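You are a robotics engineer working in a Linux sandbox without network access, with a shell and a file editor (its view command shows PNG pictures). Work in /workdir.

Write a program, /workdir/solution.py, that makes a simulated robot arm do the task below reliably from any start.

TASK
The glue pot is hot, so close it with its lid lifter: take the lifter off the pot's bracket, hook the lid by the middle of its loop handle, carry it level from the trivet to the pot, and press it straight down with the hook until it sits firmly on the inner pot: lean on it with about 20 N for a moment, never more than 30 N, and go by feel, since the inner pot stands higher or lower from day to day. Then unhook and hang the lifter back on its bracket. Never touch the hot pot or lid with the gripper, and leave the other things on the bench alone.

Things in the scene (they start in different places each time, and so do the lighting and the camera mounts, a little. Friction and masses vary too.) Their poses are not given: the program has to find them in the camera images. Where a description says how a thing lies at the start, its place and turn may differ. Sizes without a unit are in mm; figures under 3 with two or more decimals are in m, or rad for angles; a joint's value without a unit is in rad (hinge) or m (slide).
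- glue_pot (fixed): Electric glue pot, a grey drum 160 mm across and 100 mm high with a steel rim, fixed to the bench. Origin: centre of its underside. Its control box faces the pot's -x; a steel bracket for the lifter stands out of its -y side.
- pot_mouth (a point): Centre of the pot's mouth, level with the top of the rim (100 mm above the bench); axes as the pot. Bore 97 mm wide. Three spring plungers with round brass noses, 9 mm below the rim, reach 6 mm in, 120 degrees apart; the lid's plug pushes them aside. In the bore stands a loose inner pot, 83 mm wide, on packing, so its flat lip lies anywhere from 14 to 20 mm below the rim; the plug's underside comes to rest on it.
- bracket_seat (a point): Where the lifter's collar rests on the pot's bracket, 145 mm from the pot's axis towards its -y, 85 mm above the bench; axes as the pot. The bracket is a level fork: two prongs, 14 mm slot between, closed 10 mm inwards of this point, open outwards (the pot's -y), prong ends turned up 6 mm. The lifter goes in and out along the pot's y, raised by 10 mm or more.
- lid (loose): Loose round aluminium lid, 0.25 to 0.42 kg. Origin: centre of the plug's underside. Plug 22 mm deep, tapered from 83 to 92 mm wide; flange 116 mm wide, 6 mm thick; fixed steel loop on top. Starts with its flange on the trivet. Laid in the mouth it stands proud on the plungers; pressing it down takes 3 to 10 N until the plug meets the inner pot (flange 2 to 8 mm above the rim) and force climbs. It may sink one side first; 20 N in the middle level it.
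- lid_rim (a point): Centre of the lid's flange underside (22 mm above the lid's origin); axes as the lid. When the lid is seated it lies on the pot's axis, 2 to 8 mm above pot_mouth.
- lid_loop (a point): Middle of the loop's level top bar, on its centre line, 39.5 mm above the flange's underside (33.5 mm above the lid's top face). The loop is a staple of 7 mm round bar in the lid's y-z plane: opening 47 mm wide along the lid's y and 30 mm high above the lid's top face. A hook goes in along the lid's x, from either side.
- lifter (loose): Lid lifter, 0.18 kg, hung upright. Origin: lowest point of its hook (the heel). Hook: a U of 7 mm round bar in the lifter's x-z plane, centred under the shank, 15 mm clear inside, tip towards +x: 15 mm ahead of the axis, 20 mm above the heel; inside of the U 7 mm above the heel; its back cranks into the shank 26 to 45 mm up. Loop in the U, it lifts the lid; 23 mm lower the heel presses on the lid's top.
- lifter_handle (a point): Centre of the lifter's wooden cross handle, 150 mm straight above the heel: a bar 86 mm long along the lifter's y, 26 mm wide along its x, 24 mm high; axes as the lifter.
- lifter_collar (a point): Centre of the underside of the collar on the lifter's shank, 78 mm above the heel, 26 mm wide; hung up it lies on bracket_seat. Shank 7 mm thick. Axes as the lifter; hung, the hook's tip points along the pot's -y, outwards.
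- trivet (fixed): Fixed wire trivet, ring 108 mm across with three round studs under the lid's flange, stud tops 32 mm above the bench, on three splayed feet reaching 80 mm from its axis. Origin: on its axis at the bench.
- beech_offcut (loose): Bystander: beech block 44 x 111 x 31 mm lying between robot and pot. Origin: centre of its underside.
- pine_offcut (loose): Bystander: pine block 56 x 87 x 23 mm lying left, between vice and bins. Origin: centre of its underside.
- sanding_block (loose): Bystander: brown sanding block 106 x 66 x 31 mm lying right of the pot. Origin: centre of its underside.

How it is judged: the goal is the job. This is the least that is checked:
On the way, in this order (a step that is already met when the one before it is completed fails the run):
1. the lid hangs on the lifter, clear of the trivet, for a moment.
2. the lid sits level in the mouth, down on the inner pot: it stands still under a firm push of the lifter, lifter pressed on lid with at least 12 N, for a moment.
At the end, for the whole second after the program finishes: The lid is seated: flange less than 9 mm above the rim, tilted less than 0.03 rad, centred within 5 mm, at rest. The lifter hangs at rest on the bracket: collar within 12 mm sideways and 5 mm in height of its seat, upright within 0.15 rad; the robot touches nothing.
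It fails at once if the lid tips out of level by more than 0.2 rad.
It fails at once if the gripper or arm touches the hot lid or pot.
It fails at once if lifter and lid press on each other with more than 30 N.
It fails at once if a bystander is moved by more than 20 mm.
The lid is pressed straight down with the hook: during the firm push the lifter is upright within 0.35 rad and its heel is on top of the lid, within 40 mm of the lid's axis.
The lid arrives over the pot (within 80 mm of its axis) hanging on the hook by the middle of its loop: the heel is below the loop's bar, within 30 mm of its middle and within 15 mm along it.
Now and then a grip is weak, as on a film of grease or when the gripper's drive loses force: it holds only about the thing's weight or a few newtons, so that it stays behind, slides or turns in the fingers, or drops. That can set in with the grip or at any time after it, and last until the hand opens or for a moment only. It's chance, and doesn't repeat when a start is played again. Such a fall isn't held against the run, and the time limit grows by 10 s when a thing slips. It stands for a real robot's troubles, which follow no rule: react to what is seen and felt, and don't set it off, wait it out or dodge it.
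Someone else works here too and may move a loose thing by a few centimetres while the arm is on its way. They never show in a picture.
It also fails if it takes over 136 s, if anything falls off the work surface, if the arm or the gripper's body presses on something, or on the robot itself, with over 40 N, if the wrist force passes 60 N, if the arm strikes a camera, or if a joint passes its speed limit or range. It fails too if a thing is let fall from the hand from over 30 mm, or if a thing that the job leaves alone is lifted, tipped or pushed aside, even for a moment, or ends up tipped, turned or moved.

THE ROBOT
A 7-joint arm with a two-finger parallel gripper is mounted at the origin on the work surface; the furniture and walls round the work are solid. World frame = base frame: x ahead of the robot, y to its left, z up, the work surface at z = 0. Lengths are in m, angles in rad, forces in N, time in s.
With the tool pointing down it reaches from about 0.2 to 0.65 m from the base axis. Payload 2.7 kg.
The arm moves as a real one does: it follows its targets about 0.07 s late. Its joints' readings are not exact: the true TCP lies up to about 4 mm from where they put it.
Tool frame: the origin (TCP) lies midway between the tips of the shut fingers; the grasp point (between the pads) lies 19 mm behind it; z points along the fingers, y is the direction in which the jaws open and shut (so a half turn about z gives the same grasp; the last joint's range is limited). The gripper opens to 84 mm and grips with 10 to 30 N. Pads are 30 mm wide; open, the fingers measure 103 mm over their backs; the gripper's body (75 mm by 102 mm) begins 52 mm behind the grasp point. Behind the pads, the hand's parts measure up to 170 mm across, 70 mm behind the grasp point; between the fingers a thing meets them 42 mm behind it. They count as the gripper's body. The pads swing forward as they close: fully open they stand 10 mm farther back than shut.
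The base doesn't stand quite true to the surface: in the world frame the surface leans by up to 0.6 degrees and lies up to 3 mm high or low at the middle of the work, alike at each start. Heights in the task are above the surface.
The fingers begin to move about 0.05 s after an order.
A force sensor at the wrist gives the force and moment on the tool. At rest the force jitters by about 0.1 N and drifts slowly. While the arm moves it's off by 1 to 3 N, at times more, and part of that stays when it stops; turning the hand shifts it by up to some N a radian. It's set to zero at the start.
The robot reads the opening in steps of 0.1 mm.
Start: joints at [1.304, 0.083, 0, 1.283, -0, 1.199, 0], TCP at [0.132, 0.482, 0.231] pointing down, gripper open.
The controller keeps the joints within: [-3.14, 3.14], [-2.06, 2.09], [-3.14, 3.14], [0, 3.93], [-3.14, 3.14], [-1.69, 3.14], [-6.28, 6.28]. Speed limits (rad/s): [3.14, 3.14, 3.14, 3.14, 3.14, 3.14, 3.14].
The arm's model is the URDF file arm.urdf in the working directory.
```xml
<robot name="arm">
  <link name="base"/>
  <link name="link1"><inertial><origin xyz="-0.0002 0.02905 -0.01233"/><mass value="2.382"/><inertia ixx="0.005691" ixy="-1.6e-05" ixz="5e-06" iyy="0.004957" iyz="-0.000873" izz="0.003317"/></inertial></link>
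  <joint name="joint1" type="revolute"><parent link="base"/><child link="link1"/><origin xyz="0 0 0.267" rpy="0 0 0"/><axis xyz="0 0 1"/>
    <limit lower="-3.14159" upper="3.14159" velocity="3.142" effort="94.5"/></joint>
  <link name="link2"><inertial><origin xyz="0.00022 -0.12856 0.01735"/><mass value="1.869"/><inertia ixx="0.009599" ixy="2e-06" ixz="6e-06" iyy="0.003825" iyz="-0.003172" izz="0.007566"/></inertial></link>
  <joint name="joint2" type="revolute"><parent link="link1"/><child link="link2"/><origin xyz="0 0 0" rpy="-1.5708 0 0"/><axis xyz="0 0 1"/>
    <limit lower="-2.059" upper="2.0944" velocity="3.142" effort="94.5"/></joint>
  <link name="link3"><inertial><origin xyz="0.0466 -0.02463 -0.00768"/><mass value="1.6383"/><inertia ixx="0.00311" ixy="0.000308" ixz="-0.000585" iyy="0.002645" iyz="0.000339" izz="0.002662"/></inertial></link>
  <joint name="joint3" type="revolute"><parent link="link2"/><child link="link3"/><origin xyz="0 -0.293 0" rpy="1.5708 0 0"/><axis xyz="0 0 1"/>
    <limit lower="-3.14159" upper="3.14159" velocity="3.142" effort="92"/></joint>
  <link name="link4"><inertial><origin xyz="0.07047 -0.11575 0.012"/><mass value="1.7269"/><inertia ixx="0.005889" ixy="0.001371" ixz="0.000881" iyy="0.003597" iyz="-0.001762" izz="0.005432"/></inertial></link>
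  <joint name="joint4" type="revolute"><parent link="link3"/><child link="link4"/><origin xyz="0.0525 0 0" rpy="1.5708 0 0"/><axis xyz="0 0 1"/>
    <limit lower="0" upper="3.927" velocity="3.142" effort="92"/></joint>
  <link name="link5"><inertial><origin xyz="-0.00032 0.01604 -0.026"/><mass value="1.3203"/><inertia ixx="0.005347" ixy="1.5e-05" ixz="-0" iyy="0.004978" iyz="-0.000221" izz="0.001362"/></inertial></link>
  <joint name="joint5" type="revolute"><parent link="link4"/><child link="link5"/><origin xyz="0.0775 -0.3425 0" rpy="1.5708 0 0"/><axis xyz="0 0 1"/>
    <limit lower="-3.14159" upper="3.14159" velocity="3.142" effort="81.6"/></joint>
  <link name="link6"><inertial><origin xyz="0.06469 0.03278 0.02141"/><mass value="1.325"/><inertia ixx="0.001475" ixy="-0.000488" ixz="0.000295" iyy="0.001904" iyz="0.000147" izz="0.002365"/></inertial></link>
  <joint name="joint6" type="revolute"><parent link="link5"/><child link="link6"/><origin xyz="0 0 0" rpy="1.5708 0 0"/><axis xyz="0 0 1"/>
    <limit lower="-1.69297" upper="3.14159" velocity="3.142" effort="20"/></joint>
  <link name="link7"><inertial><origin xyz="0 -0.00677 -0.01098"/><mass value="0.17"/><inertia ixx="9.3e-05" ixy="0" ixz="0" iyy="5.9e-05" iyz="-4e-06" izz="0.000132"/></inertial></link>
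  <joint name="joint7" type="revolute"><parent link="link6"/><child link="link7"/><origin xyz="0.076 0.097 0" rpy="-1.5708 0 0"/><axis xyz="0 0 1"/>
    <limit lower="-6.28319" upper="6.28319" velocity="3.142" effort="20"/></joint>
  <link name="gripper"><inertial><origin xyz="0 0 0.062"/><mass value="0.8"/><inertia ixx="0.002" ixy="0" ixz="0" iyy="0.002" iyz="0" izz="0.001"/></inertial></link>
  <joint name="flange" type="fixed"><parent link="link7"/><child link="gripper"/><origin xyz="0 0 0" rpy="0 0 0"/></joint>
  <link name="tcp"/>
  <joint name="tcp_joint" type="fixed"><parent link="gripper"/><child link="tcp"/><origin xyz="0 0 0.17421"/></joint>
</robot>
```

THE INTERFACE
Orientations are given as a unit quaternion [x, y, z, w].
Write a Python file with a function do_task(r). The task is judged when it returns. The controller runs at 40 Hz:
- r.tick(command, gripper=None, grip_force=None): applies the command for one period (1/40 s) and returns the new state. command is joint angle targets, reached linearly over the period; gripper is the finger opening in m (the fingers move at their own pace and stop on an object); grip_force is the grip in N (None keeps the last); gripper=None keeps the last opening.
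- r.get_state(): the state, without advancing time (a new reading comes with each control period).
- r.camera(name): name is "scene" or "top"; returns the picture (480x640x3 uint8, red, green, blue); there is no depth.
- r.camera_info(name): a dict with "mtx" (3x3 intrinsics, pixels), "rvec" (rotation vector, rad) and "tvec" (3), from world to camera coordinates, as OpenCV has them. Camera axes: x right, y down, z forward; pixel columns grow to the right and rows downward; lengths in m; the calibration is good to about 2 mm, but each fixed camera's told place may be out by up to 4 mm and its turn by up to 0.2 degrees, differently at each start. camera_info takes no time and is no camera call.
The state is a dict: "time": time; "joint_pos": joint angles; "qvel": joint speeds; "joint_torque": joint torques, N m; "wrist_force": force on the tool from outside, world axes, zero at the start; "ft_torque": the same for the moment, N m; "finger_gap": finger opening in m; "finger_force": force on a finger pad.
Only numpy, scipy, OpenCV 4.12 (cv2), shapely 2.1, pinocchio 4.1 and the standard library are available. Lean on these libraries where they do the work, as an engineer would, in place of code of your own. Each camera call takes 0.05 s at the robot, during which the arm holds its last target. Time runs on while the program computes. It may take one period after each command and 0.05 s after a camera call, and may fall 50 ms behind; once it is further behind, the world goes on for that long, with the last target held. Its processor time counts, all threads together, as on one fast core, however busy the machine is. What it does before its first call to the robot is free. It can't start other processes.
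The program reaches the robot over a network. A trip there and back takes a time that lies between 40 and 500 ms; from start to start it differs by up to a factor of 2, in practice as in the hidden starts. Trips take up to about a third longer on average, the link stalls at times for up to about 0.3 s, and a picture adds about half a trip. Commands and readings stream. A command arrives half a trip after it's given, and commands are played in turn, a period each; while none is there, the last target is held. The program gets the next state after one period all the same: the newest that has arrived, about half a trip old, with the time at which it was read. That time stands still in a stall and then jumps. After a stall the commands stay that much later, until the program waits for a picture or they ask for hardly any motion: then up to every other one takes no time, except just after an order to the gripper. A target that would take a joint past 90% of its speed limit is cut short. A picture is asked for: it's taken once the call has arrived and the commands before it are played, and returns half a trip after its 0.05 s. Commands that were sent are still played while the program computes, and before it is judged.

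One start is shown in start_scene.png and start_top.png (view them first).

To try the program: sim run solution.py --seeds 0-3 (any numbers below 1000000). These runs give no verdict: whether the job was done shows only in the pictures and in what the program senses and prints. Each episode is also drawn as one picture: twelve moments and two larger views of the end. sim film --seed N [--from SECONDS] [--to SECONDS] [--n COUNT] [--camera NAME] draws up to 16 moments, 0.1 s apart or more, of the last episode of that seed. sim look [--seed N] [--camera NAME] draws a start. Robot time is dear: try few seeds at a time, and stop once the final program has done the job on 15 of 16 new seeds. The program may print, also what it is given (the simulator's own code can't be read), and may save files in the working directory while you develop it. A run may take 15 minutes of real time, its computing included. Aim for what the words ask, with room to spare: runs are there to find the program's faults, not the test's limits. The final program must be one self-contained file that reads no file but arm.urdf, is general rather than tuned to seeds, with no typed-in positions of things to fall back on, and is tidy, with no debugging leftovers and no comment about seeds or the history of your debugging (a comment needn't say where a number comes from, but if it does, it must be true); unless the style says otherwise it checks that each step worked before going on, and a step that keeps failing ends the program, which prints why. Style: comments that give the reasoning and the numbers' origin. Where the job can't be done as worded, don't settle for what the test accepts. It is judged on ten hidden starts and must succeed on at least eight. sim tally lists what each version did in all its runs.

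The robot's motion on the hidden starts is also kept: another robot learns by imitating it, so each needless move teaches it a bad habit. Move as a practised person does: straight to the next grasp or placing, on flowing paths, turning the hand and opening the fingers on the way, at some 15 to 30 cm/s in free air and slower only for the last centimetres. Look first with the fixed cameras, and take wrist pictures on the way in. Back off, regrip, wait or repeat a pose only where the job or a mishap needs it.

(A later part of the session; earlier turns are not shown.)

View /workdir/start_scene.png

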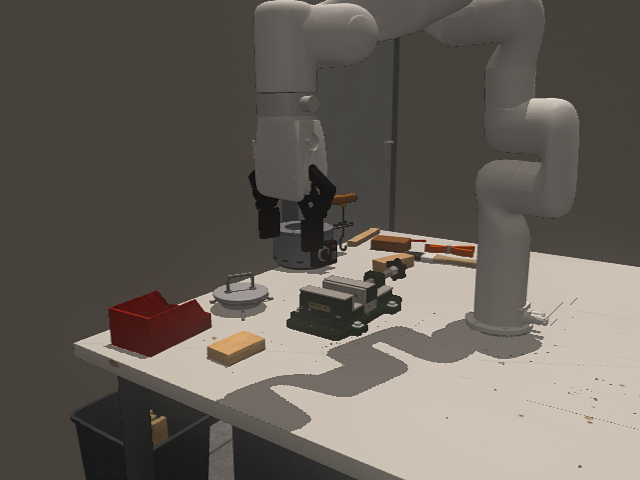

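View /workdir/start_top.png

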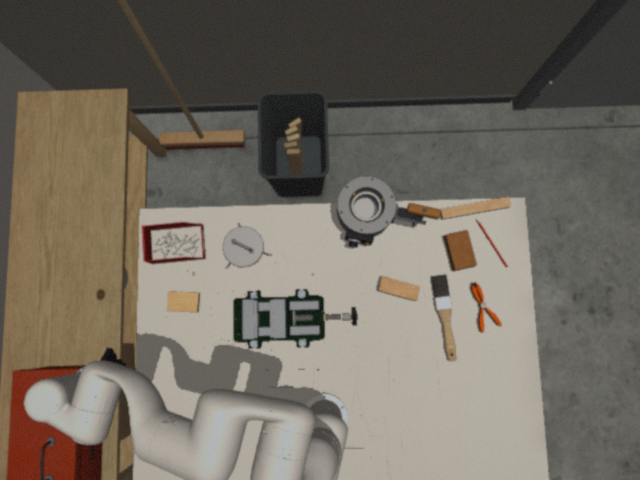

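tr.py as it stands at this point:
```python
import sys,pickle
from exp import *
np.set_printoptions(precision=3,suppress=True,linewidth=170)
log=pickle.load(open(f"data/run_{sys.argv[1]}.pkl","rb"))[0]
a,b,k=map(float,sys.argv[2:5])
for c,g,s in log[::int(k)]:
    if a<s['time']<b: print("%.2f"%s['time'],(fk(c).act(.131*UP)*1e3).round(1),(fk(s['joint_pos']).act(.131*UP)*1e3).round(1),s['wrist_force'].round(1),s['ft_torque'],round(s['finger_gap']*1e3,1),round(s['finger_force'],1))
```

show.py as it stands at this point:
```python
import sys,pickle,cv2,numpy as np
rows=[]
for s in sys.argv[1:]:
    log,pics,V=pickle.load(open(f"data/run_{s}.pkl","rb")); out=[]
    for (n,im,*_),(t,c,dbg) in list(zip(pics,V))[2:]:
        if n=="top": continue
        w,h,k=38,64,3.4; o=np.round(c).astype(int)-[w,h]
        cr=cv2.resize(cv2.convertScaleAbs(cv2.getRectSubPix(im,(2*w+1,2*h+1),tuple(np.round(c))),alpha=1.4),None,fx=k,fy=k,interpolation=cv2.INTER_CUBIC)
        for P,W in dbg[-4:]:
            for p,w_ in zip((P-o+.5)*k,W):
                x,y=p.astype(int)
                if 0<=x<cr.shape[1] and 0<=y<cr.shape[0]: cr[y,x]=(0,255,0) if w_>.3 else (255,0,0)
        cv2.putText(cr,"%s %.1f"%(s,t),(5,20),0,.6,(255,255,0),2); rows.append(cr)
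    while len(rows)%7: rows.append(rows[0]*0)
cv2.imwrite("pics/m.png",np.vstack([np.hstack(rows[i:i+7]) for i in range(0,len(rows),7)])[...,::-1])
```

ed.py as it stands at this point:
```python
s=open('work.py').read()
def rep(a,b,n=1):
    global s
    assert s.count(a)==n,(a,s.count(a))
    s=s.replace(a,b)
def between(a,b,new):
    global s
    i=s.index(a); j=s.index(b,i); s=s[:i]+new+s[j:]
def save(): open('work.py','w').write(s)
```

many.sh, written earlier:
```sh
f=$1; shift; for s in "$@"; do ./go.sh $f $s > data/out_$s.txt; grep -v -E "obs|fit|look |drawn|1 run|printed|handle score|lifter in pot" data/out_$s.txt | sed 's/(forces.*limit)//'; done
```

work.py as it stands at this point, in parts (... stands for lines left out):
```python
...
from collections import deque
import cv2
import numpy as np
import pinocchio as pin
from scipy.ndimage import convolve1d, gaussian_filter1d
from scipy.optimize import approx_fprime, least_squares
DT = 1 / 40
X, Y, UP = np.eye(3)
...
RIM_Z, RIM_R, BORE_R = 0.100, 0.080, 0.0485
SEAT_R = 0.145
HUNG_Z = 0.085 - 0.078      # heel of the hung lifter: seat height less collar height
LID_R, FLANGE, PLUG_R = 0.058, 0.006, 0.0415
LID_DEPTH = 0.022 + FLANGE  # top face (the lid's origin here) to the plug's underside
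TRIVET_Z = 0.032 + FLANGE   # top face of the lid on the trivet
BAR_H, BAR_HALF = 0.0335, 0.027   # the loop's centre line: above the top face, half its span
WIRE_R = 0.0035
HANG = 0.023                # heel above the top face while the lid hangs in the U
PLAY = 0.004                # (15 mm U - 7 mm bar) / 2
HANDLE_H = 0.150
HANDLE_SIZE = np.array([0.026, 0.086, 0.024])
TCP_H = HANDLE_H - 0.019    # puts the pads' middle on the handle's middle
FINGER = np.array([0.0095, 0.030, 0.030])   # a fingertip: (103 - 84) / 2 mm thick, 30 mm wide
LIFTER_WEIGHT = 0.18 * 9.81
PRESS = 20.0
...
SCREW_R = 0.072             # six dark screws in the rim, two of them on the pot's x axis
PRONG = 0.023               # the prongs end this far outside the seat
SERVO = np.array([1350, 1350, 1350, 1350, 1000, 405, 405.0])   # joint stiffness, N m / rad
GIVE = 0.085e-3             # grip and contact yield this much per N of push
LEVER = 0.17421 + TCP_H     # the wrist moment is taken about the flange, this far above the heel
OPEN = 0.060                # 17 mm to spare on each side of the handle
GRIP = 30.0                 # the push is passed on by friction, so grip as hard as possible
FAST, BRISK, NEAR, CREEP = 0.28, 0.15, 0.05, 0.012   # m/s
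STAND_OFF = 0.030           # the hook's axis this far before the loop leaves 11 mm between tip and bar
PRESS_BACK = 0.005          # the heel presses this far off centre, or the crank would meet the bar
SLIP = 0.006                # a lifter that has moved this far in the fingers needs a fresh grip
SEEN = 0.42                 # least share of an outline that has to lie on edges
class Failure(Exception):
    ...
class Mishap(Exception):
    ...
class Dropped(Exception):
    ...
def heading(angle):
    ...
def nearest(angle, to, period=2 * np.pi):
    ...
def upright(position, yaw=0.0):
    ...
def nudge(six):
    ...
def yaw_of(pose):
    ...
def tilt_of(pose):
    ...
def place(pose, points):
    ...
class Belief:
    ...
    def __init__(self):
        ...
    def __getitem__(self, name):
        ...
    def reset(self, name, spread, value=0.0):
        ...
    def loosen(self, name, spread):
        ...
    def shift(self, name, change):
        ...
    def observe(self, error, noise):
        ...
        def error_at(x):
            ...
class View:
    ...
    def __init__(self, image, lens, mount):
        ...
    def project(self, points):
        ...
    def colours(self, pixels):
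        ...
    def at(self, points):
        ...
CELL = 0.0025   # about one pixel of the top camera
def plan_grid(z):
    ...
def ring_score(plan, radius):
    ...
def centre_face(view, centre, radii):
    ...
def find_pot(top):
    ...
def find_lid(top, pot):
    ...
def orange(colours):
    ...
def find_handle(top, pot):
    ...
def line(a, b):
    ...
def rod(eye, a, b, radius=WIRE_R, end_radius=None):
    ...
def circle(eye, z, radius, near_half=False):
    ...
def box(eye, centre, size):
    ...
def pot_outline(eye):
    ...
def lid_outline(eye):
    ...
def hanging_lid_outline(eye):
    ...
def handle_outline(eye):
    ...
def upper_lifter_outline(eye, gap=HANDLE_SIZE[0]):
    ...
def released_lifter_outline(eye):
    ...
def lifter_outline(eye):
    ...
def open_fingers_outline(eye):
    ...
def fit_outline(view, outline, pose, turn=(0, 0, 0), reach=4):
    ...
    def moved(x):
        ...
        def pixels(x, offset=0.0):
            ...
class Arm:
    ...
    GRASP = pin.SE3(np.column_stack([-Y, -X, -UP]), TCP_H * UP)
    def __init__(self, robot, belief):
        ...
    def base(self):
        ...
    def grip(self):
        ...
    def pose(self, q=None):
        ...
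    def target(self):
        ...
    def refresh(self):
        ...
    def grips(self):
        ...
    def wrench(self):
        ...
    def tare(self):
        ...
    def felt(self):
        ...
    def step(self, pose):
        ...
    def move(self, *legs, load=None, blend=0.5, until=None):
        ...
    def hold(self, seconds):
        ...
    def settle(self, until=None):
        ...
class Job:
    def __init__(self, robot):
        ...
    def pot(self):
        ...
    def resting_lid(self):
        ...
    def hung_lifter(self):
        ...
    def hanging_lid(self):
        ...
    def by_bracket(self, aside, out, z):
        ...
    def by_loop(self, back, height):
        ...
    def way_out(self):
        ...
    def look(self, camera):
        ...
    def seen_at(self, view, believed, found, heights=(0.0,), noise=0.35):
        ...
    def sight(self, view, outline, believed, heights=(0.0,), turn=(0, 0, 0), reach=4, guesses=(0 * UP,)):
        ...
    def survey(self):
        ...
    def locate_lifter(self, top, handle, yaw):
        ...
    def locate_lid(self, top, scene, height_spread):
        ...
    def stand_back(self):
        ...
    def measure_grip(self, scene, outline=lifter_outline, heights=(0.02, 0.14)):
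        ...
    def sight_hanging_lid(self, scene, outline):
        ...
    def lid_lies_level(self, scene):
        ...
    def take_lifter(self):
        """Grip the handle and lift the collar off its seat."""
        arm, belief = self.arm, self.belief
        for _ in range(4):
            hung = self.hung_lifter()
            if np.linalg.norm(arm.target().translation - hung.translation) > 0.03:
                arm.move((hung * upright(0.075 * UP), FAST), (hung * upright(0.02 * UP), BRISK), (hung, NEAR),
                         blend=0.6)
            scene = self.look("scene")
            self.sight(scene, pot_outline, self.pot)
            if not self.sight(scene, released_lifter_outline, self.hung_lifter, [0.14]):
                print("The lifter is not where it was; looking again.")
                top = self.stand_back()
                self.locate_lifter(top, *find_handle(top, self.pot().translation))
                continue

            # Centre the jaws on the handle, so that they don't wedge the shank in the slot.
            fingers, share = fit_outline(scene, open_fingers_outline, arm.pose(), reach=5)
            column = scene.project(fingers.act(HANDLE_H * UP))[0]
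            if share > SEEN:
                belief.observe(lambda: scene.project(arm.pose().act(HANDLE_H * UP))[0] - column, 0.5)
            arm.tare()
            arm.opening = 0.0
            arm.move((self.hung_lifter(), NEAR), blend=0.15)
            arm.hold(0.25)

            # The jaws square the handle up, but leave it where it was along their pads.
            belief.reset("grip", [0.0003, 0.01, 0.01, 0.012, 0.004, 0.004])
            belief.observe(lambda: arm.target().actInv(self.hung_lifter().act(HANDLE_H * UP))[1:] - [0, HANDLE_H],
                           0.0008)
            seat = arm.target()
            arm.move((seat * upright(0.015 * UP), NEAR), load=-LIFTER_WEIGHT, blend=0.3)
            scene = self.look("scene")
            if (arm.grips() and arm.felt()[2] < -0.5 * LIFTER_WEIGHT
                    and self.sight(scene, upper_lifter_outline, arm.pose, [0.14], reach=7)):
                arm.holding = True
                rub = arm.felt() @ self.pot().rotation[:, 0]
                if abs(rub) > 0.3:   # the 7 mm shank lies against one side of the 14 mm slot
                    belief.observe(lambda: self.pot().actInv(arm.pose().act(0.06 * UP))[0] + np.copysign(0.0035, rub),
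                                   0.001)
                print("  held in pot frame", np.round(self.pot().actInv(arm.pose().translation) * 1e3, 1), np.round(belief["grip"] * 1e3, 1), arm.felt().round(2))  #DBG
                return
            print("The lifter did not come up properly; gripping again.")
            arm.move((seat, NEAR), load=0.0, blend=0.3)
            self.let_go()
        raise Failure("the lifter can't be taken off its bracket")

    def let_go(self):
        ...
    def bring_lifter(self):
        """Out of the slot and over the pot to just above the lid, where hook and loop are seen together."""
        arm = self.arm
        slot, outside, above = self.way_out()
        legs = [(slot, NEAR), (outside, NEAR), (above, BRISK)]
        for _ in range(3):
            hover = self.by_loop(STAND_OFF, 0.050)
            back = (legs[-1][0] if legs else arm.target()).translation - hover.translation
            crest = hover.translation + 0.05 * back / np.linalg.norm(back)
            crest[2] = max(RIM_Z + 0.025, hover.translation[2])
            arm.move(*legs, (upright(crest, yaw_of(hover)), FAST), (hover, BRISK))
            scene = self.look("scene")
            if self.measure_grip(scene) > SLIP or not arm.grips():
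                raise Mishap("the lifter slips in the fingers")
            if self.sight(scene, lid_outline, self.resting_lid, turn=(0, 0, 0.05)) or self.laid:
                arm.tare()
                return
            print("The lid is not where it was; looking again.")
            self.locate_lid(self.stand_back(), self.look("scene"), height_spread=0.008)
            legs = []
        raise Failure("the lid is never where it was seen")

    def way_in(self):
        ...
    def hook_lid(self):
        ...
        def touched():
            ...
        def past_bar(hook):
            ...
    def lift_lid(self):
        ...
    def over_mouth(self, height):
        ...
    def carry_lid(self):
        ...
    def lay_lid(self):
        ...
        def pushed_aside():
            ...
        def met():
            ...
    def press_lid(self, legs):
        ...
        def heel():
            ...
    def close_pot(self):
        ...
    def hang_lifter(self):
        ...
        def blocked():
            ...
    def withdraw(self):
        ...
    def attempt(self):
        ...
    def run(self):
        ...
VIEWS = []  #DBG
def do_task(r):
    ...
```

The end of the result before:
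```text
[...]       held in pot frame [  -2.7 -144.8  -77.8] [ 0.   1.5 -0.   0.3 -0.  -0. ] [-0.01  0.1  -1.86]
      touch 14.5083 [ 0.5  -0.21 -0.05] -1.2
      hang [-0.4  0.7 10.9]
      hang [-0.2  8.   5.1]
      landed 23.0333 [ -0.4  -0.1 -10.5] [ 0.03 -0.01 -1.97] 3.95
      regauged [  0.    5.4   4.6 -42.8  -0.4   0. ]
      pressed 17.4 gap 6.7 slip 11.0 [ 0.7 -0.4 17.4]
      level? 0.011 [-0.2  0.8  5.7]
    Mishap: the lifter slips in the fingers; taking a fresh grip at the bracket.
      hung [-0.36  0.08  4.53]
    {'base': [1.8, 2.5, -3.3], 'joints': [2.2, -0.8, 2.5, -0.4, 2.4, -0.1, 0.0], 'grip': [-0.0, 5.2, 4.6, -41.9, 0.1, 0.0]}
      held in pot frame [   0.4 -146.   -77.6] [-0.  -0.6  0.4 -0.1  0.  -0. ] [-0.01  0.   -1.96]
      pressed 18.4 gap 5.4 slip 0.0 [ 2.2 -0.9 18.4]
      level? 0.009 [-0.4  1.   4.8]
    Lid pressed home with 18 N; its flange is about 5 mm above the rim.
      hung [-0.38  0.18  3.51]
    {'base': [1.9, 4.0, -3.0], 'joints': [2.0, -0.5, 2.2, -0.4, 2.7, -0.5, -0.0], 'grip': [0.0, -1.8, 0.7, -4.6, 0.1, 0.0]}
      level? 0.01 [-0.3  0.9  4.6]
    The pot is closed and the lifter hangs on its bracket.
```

```bash
cd /workdir; sed -n 14,60p data/out_12.txt; python3 tr.py 12 5.2 8.8 4; python3 show.py 12
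```

View /workdir/pics/m.png

```text
        fit lid_outline q 0.79 [ -2.   -1.4  -1.2   0.    0.  105.9]
        fit lid_outline q 0.79 [ -2.   -1.4  -1.2   0.    0.  -94.8]
          obs [-1.2 -0.5] 0.5 sig
          obs [-6.2] 0.1 sig
      look scene 5.51 [ 506.7 -209.8    7. ] [ 0.06 -0.03  0.19] 0.0
        fit pot_outline q 0.76 [ 0.3 -0.4  2.   0.   0.   0. ]
          obs [0.  0.8] 1.1 sig
        fit released_lifter_outline q 0.71 [ 0.3 -0.2  1.3  0.   0.   0. ]
          obs [0.  0.5] 0.9 sig
        fit open_fingers_outline q 0.50 [0.4 0.1 0.4 0.  0.  0. ]
          obs [0.2] 0.1 sig
          obs [ 0. -0.] 0.0 sig
      look scene 6.98 [ 507.5 -210.8   22.9] [ 1.9  -0.51 -1.35] 29.6
        fit upper_lifter_outline q 0.66 [-2.2 -1.2 -0.7  0.   0.   0. ]
          obs [-1.  -0.3] 1.1 sig
          obs [1.8] 0.7 sig
      held in pot frame [  -3.1 -144.9  -77.2] [ 0.   2.7 -0.2  0.2 -0.5 -0. ] [ 1.9  -0.51 -1.35]
      look scene 11.12 [572.8 166.6  87.8] [ 0.02  0.03 -1.83] 29.4
        fit lifter_outline q 0.76 [  3.3   4.1  -2.4 -46.2  -7.4   0. ]
          obs [ 2.  -1.2  0.2 -0.9] 3.1 sig
        fit lid_outline q 0.77 [-0.2  0.1 -0.6  0.   0.  -5.1]
          obs [-0.1 -0.3] 0.6 sig
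          obs [5.1] 0.1 sig
      touch 13.0917 [ 0.36 -0.03 -0.01] -1.1
          obs [-1.1] 0.6 sig
      look scene 14.79 [542.1 172.4  66.7] [ 0.05  0.11 -4.02] 29.6
        fit lifter_outline q 0.68 [  0.5   1.2  -1.9 -22.5  -1.2   0. ]
          obs [ 0.4 -0.9 -0.6 -0.7] 2.7 sig
          obs [0.8] 0.1 sig
        fit lid_outline q 0.75 [-0.3  0.9 -2.7 -6.8  0.5  7. ]
        fit lid_outline q 0.67 [ -0.7   1.2  -4.2  61.2 -15.  -23.4]
        fit lid_outline q 0.61 [ -0.9   2.   -6.6 -31.6  53.4  42.2]
          obs [ 0.1 -1.3] 3.1 sig
          obs [-6.6] 0.1 sig
          obs [ 5.8 -2.9] 0.2 sig
      hang [-1.1 -2.8  4.3]
      look scene 18.68 [547.7 -72.2 167. ] [ 0.05  0.2  -3.76] 29.6
        fit lifter_outline q 0.70 [ 0.1  0.3 -0.9 -3.4 -3.7  0. ]
          obs [ 0.1 -0.3  0.1 -0.3] 1.0 sig
        fit hanging_lid_outline q 0.65 [ 0.3  0.7 -2.  11.3 15.1  8.2]
        fit hanging_lid_outline q 0.55 [ 0.3  1.6 -5.5 41.  11.7 20.1]
        fit hanging_lid_outline q 0.63 [  0.9   1.1  -1.9 -89.2  15.  -10.6]
          obs [ 0.2 -0.8] 2.1 sig
          obs [-8.] 0.1 sig
          obs [ 11.6 -14.2] 0.6 sig
      hang [-0.9  5.9  9.3]
      landed 20.25 [-0.8 -0.  -4.3] [ 0.85 -0.1  -2.21] 4.02
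5.53 [ 506.7 -209.8    6.5] [ 506.7 -209.8    6.5] [-0.3  0.2  0.1] [-0.006 -0.015  0.001] 60.0 0.0
5.62 [ 506.  -210.3    8. ] [ 506.7 -209.8    6.5] [-0.3  0.2  0.1] [-0.011 -0.01   0.007] 60.0 0.0
5.73 [ 505.9 -210.4    8.4] [ 506.7 -209.8    6.5] [-0.3  0.1  0. ] [-0.007 -0.012  0.011] 60.0 0.0
5.82 [ 505.9 -210.4    8.4] [ 506.7 -209.8    6.6] [-0.3  0.1 -0.1] [-0.011 -0.024  0.001] 56.5 0.0
5.92 [ 505.9 -210.4    8.4] [ 506.  -210.3    7.8] [-0.1  0.6  0.2] [-0.001 -0.008 -0.004] 40.4 0.0
6.03 [ 505.9 -210.4    8.5] [ 506.3 -210.5    8.7] [ 3.7 -1.3 -0.4] [-0.24  -0.591 -0.003] 25.4 31.2
6.12 [ 506.  -210.4   10.3] [ 506.5 -210.6    8.7] [ 1.2 -0.1  0.1] [-0.088 -0.229  0.002] 25.4 31.5
6.23 [ 506.1 -210.5   14.9] [ 507.  -210.8    8.8] [ 4.3 -1.3 -2.1] [-0.292 -0.983  0.011] 25.4 29.4
6.33 [ 506.3 -210.5   20. ] [ 507.2 -210.8    8.9] [ 3.7 -1.4 -2.7] [-0.279 -0.897  0.016] 25.4 29.4
6.42 [ 506.4 -210.5   23.4] [ 507.1 -210.6   10.2] [ 4.  -1.6 -3.6] [-0.249 -0.957  0.012] 25.4 29.4
6.53 [ 506.4 -210.6   24. ] [ 507.1 -210.6   14.4] [ 2.9 -1.2 -2.8] [-0.197 -0.828  0.023] 25.4 29.5
7.04 [ 506.4 -210.6   24. ] [ 507.4 -210.8   24.2] [ 2.4 -0.5 -1.2] [-0.168 -0.598  0.007] 25.4 29.6
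7.12 [ 506.4 -210.8   24.1] [ 507.4 -210.8   24.2] [ 2.3 -0.5 -1.1] [-0.172 -0.597  0.011] 25.4 29.6
7.24 [ 506.4 -212.4   24.3] [ 507.4 -210.8   24.2] [ 2.2 -0.6 -1.1] [-0.177 -0.585  0.004] 25.4 29.6
7.33 [ 506.4 -215.8   24.9] [ 507.4 -210.8   24.2] [ 2.3 -0.6 -1.1] [-0.173 -0.602  0.016] 25.4 29.6
7.44 [ 506.3 -220.4   25.7] [ 507.3 -211.    24.3] [ 2.3 -0.5 -0.9] [-0.083 -0.546  0.011] 25.4 29.7
7.54 [ 506.1 -225.3   26.6] [ 507.1 -212.3   24.4] [ 2.1 -0.  -1.4] [-0.038 -0.425  0.007] 25.4 29.5
7.64 [ 505.6 -230.1   27.9] [ 506.6 -215.5   24.7] [ 0.2  0.1 -1.2] [ 0.009 -0.168  0.007] 25.3 29.4
7.73 [ 504.7 -234.7   29.4] [ 506.  -219.7   25.1] [-0.1  0.1 -1.3] [ 0.01  -0.014  0.003] 25.3 29.4
7.83 [ 503.5 -239.2   31.2] [ 505.6 -224.7   25.9] [-0.1 -0.1 -1.7] [-0.022 -0.009  0.002] 25.3 29.4
7.94 [ 502.2 -243.6   33.3] [ 505.1 -229.6   27.1] [-0.1  0.3 -1.3] [-0.002 -0.018  0.001] 25.3 29.4
8.03 [ 499.9 -246.8   37.7] [ 504.3 -233.8   28.5] [-0.2 -0.1 -2.3] [-0.006 -0.018 -0.003] 25.3 29.4
8.13 [ 495.8 -247.9   46.4] [ 503.1 -238.3   30.3] [-1.  -0.1 -2.1] [-0.003 -0.014  0.005] 25.3 29.4
8.24 [ 490.2 -247.1   58.8] [ 501.6 -243.1   32.5] [ 0.7  0.8 -2.5] [-0.015 -0.025 -0.003] 25.3 29.4
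8.33 [ 484.  -245.7   72.3] [ 499.4 -246.1   36. ] [-0.2 -0.7 -3.1] [-0.025 -0.039  0.007] 25.3 29.4
8.43 [ 477.9 -244.3   85.9] [ 495.4 -247.4   43.6] [ 0.4 -0.7 -1.8] [-0.026 -0.037  0.006] 25.3 29.4
8.53 [ 471.8 -242.7   99.5] [ 490.  -247.    55.5] [-0.7 -0.4 -3.2] [-0.007 -0.023  0.008] 25.3 29.4
8.64 [ 467.3 -238.2  111.5] [ 483.7 -245.5   70.5] [-0.4  0.6 -2.1] [-0.016  0.006 -0.003] 25.3 29.4
8.73 [ 467.1 -225.7  119.3] [ 478.3 -244.2   83.3] [-0.5  0.9 -1.7] [-0.008 -0.011 -0.003] 25.3 29.4
```

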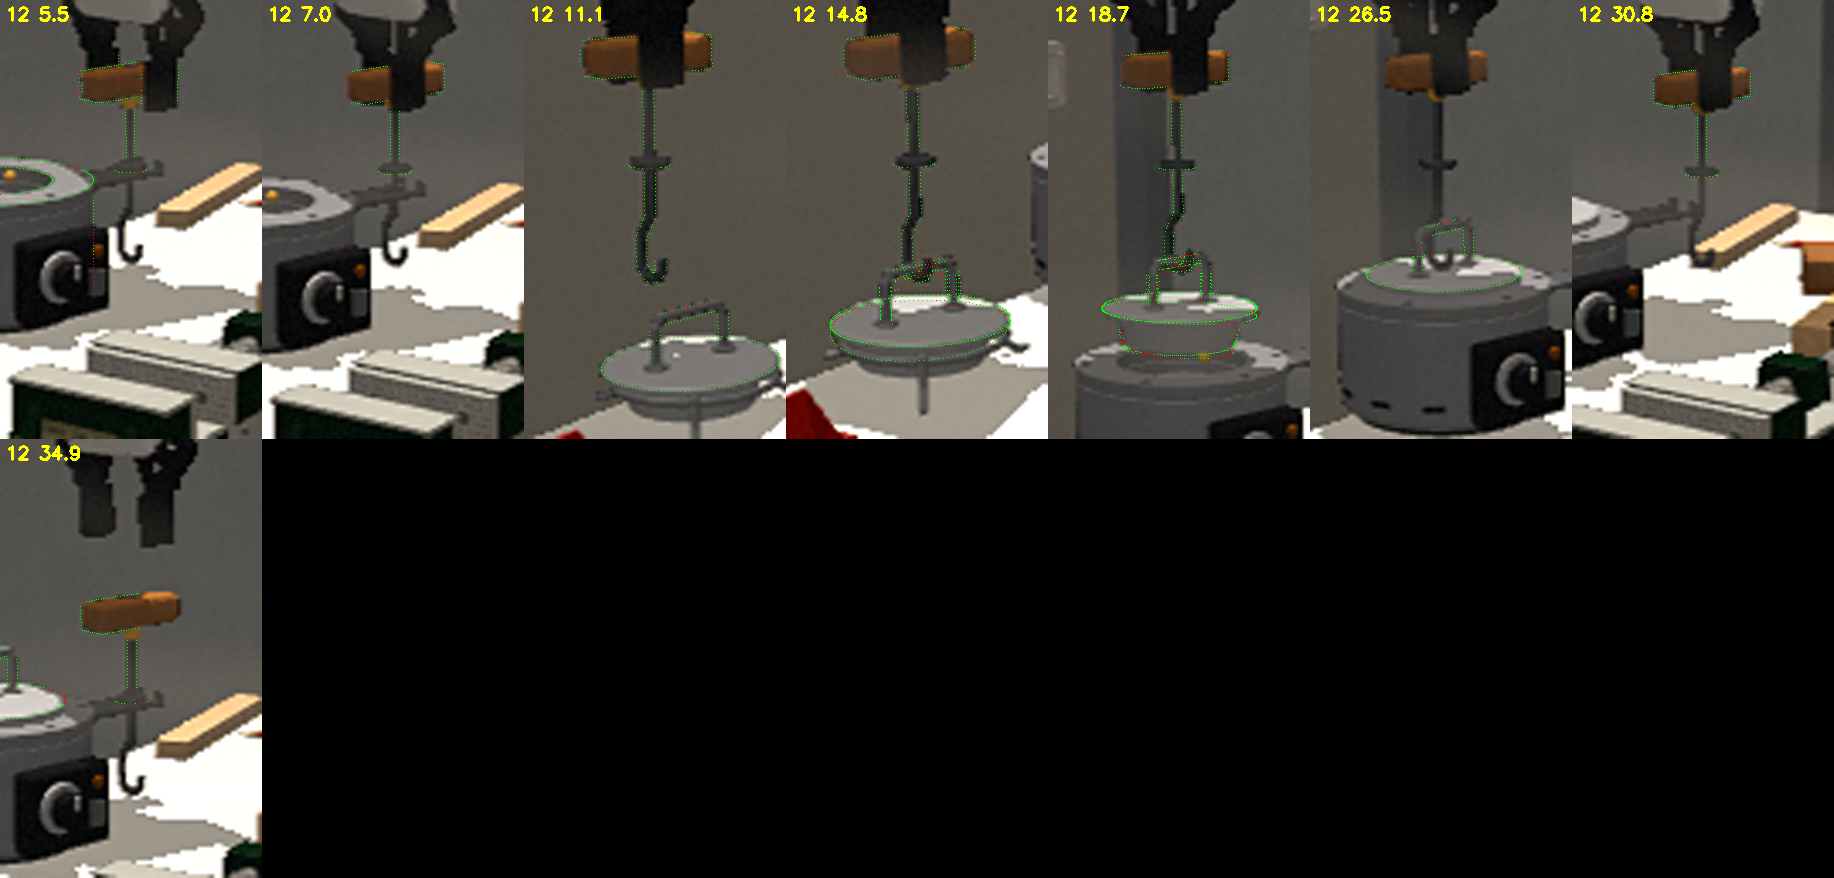

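```bash
cd /workdir; python3 - <<'E'
from ed import *
rep('''                                   0.001)
''','''                                   0.001)
                    belief.loosen("grip", [0, 0, 0.001, 0.03, 0, 0])   # wedged, it may have been gripped aslant
''')
rep("[0.0003, 0.01, 0.01, 0.012, 0.004, 0.004]","[0.0003, 0.01, 0.01, 0.015, 0.004, 0.004]")
rep("        legs = [(slot, NEAR), (outside, NEAR), (above, BRISK)]","""        out = -SEAT_R - self.pot().actInv(arm.target().translation)[1]
        centred = self.by_bracket(0, out + 0.003, HUNG_Z + 0.016)
        legs = [(centred, NEAR), (slot, NEAR), (outside, NEAR), (above, BRISK)]""")
save()
E
bash many.sh work.py 20 21 22 23 24 25 26 27 | grep -v -E "base|Lid pressed"; cat data/out_2?.txt | awk '/fit/{k=$2; if(!(k in m)||$4<m[k])m[k]=$4} END{for(k in m)print k,m[k]}'; grep -h obs data/out_2?.txt | awk '$(NF-1)>3'
```

```text
seed 20: ran (44.61 s, 0.82 s of it while the program computed)
  peaks : {'wrist_N': 1.13, 'joint_speed': 0.34}
    The lifter is not where it was; looking again.
    The lifter is not where it was; looking again.
    The lifter is not where it was; looking again.
    The lifter is not where it was; looking again.
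    Stopped: the lifter can't be taken off its bracket.
seed 21: ran (37.55 s, 0.25 s of it while the program computed)
  peaks : {'wrist_N': 17.22, 'joint_speed': 0.33}
      held in pot frame [  -1.6 -144.4  -77.9] [ 0.   0.4 -0.   0.1 -0.  -0. ] [-0.04  0.   -1.77]
      touch 14.6917 [0.28 0.14 0.01] 0.2
      hang [ 1.8 -5.9 -7.6]
      hang [ 2.1 -3.  15. ]
      landed 23.375 [ -0.1   0.3 -12.1] [-0.01 -0.29 -1.29] 2.82
      pressed 18.6 gap 8.2 slip 0.0 [ 1.8 -0.1 18.6]
      level? 0.013 [-0.7  0.2  7.6]
      hung [-0.19  0.05  2.18]
      level? 0.011 [-0.7  0.5  7.5]
    The pot is closed and the lifter hangs on its bracket.
seed 22: ran (34.33 s, 0.24 s of it while the program computed)
  peaks : {'wrist_N': 17.55, 'joint_speed': 0.45}
      held in pot frame [  -0.9 -144.8  -77.7] [ 0.   0.6  0.3  0.2 -0.  -0. ] [ 0.04  0.02 -1.94]
      touch 13.6333 [ 0.3  -0.15  0.12] 0.0
      hang [ 0.2 -5.3 -3.7]
      hang [ 0.4 -6.6 -9.9]
      landed 21.375 [ -0.2  -0.  -11.4] [ 0.08 -0.02 -1.53] 3.22
      pressed 19.0 gap 8.2 slip 0.0 [ 1.1 -0.6 19. ]
      level? 0.014 [-0.6  0.1  7.1]
      hung [-0.55  0.28  3.8 ]
      level? 0.01 [-0.4  0.1  6.8]
    The pot is closed and the lifter hangs on its bracket.
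seed 23: ran (37.33 s, 0.25 s of it while the program computed)
  peaks : {'wrist_N': 17.62, 'joint_speed': 0.26}
      held in pot frame [  -0.9 -145.6  -77.7] [ 0.   0.6  0.3  0.4 -0.  -0. ] [ 0.03  0.   -2.03]
      touch 14.6833 [ 0.62 -0.18  0.16] 0.1
      hang [ 0.9 -0.2  3.4]
      hang [-0.4 -6.9 48. ]
      landed 23.275 [ -0.4   0.  -11.4] [ 0.   -0.05 -1.91] 3.91
      pressed 19.7 gap 7.3 slip 0.0 [ 0.6 -0.  19.7]
      level? 0.032 [-0.4  1.3  6. ]
      hung [-0.47  0.29  3.47]
      level? 0.034 [-0.2  1.5  5.7]
    The pot is closed and the lifter hangs on its bracket.
seed 24: ran (38.89 s, 0.3 s of it while the program computed)
  peaks : {'wrist_N': 17.37, 'joint_speed': 0.33}
      held in pot frame [  -3.4 -144.7  -77.7] [ 0.1  3.7 -0.5  0.5 -0.2 -0. ] [ 0.67  0.05 -1.7 ]
      touch 15.1583 [0.48 0.1  0.24] 0.4
      hang [1.8 5.6 5.4]
      hang [ 1.9 13.2 14.7]
      landed 24.3083 [ -0.1   0.1 -12.3] [-0.12  0.07 -1.33] 2.82
      pressed 19.1 gap 4.7 slip 0.0 [ 1.  -0.4 19.1]
      level? 0.016 [0.1 0.7 4.9]
      hung [-0.22  0.11  1.97]
      level? 0.012 [-0.2  1.   4.5]
    The pot is closed and the lifter hangs on its bracket.
seed 25: ran (33.96 s, 0.23 s of it while the program computed)
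  peaks : {'wrist_N': 17.63, 'joint_speed': 0.25}
      held in pot frame [  -3.4 -144.8  -78.2] [ 0.   1.6 -0.9 -0.  -0.2 -0. ] [ 0.55 -0.18 -1.66]
      touch 13.1 [ 0.33 -0.01 -0.42] -2.3
      hang [ 0.7 -1.5 43.2]
      hang [ 0.8  0.1 36. ]
      landed 20.75 [ -0.3   0.1 -11.3] [-0.07  0.03 -1.47] 3.14
      pressed 19.1 gap 9.0 slip 0.0 [ 1.2 -0.2 19.1]
      level? 0.013 [-0.4 -0.1  8.2]
      hung [-0.56  0.37  5.38]
      level? 0.014 [-0.4  0.   8. ]
    The pot is closed and the lifter hangs on its bracket.
seed 26: ran (34.83 s, 0.25 s of it while the program computed)
  peaks : {'wrist_N': 18.02, 'joint_speed': 0.44}
      held in pot frame [  -2.2 -144.3  -77.8] [ 0.   1.9 -0.   0.5 -0.1 -0. ] [-0.02  0.08 -2.27]
      touch 13.7 [ 0.39 -0.18 -0.35] 0.4
      hang [  0.1  -5.3 -11.3]
      hang [  0.1  -5.2 -26.4]
      landed 21.85 [ -0.2  -0.1 -11.9] [-0.1   0.24 -1.46] 3.03
      pressed 19.7 gap 6.6 slip 0.0 [ 0.5 -0.5 19.7]
      level? 0.016 [-0.1  0.6  5.8]
      hung [-0.45  0.19  2.99]
      level? 0.018 [0.1 0.5 5.6]
    The pot is closed and the lifter hangs on its bracket.
seed 27: ran (35.6 s, 0.29 s of it while the program computed)
  peaks : {'wrist_N': 17.59, 'joint_speed': 0.44}
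      held in pot frame [  -1.  -145.1  -77.8] [-0.  -0.3  0.2 -0.   0.   0. ] [ 0.01  0.05 -1.77]
      touch 13.6667 [ 0.39 -0.45 -0.13] 0.2
      hang [-0.7 -2.2 30.8]
      hang [ -1.3 -16.2  25.9]
      landed 22.4 [ -0.1  -0.2 -12. ] [-0.03  0.14 -1.49] 2.84
      pressed 19.1 gap 8.7 slip 0.0 [ 1.2 -0.4 19.1]
      level? 0.012 [-0.1  0.4  7.9]
      hung [-0.18  0.06  1.66]
      level? 0.011 [-0.1 -0.1  7.8]
    The pot is closed and the lifter hangs on its bracket.
hanging_lid_outline 0.51
lifter_outline 0.62
lid_outline 0.41
open_fingers_outline 0.55
released_lifter_outline 0.63
upper_lifter_outline 0.66
handle_outline 0.56
pot_outline 0.59
          obs [-7.5 -3.1] 3.6 sig
          obs [5.8 3.2] 10.4 sig
          obs [3.7 4. ] 6.7 sig
          obs [5.8 3.2] 10.4 sig
          obs [3.8 4. ] 6.7 sig
          obs [5.9 3.2] 10.5 sig
          obs [3.7 4. ] 6.6 sig
          obs [5.8 3.2] 10.4 sig
          obs [3.6 4. ] 6.6 sig
```

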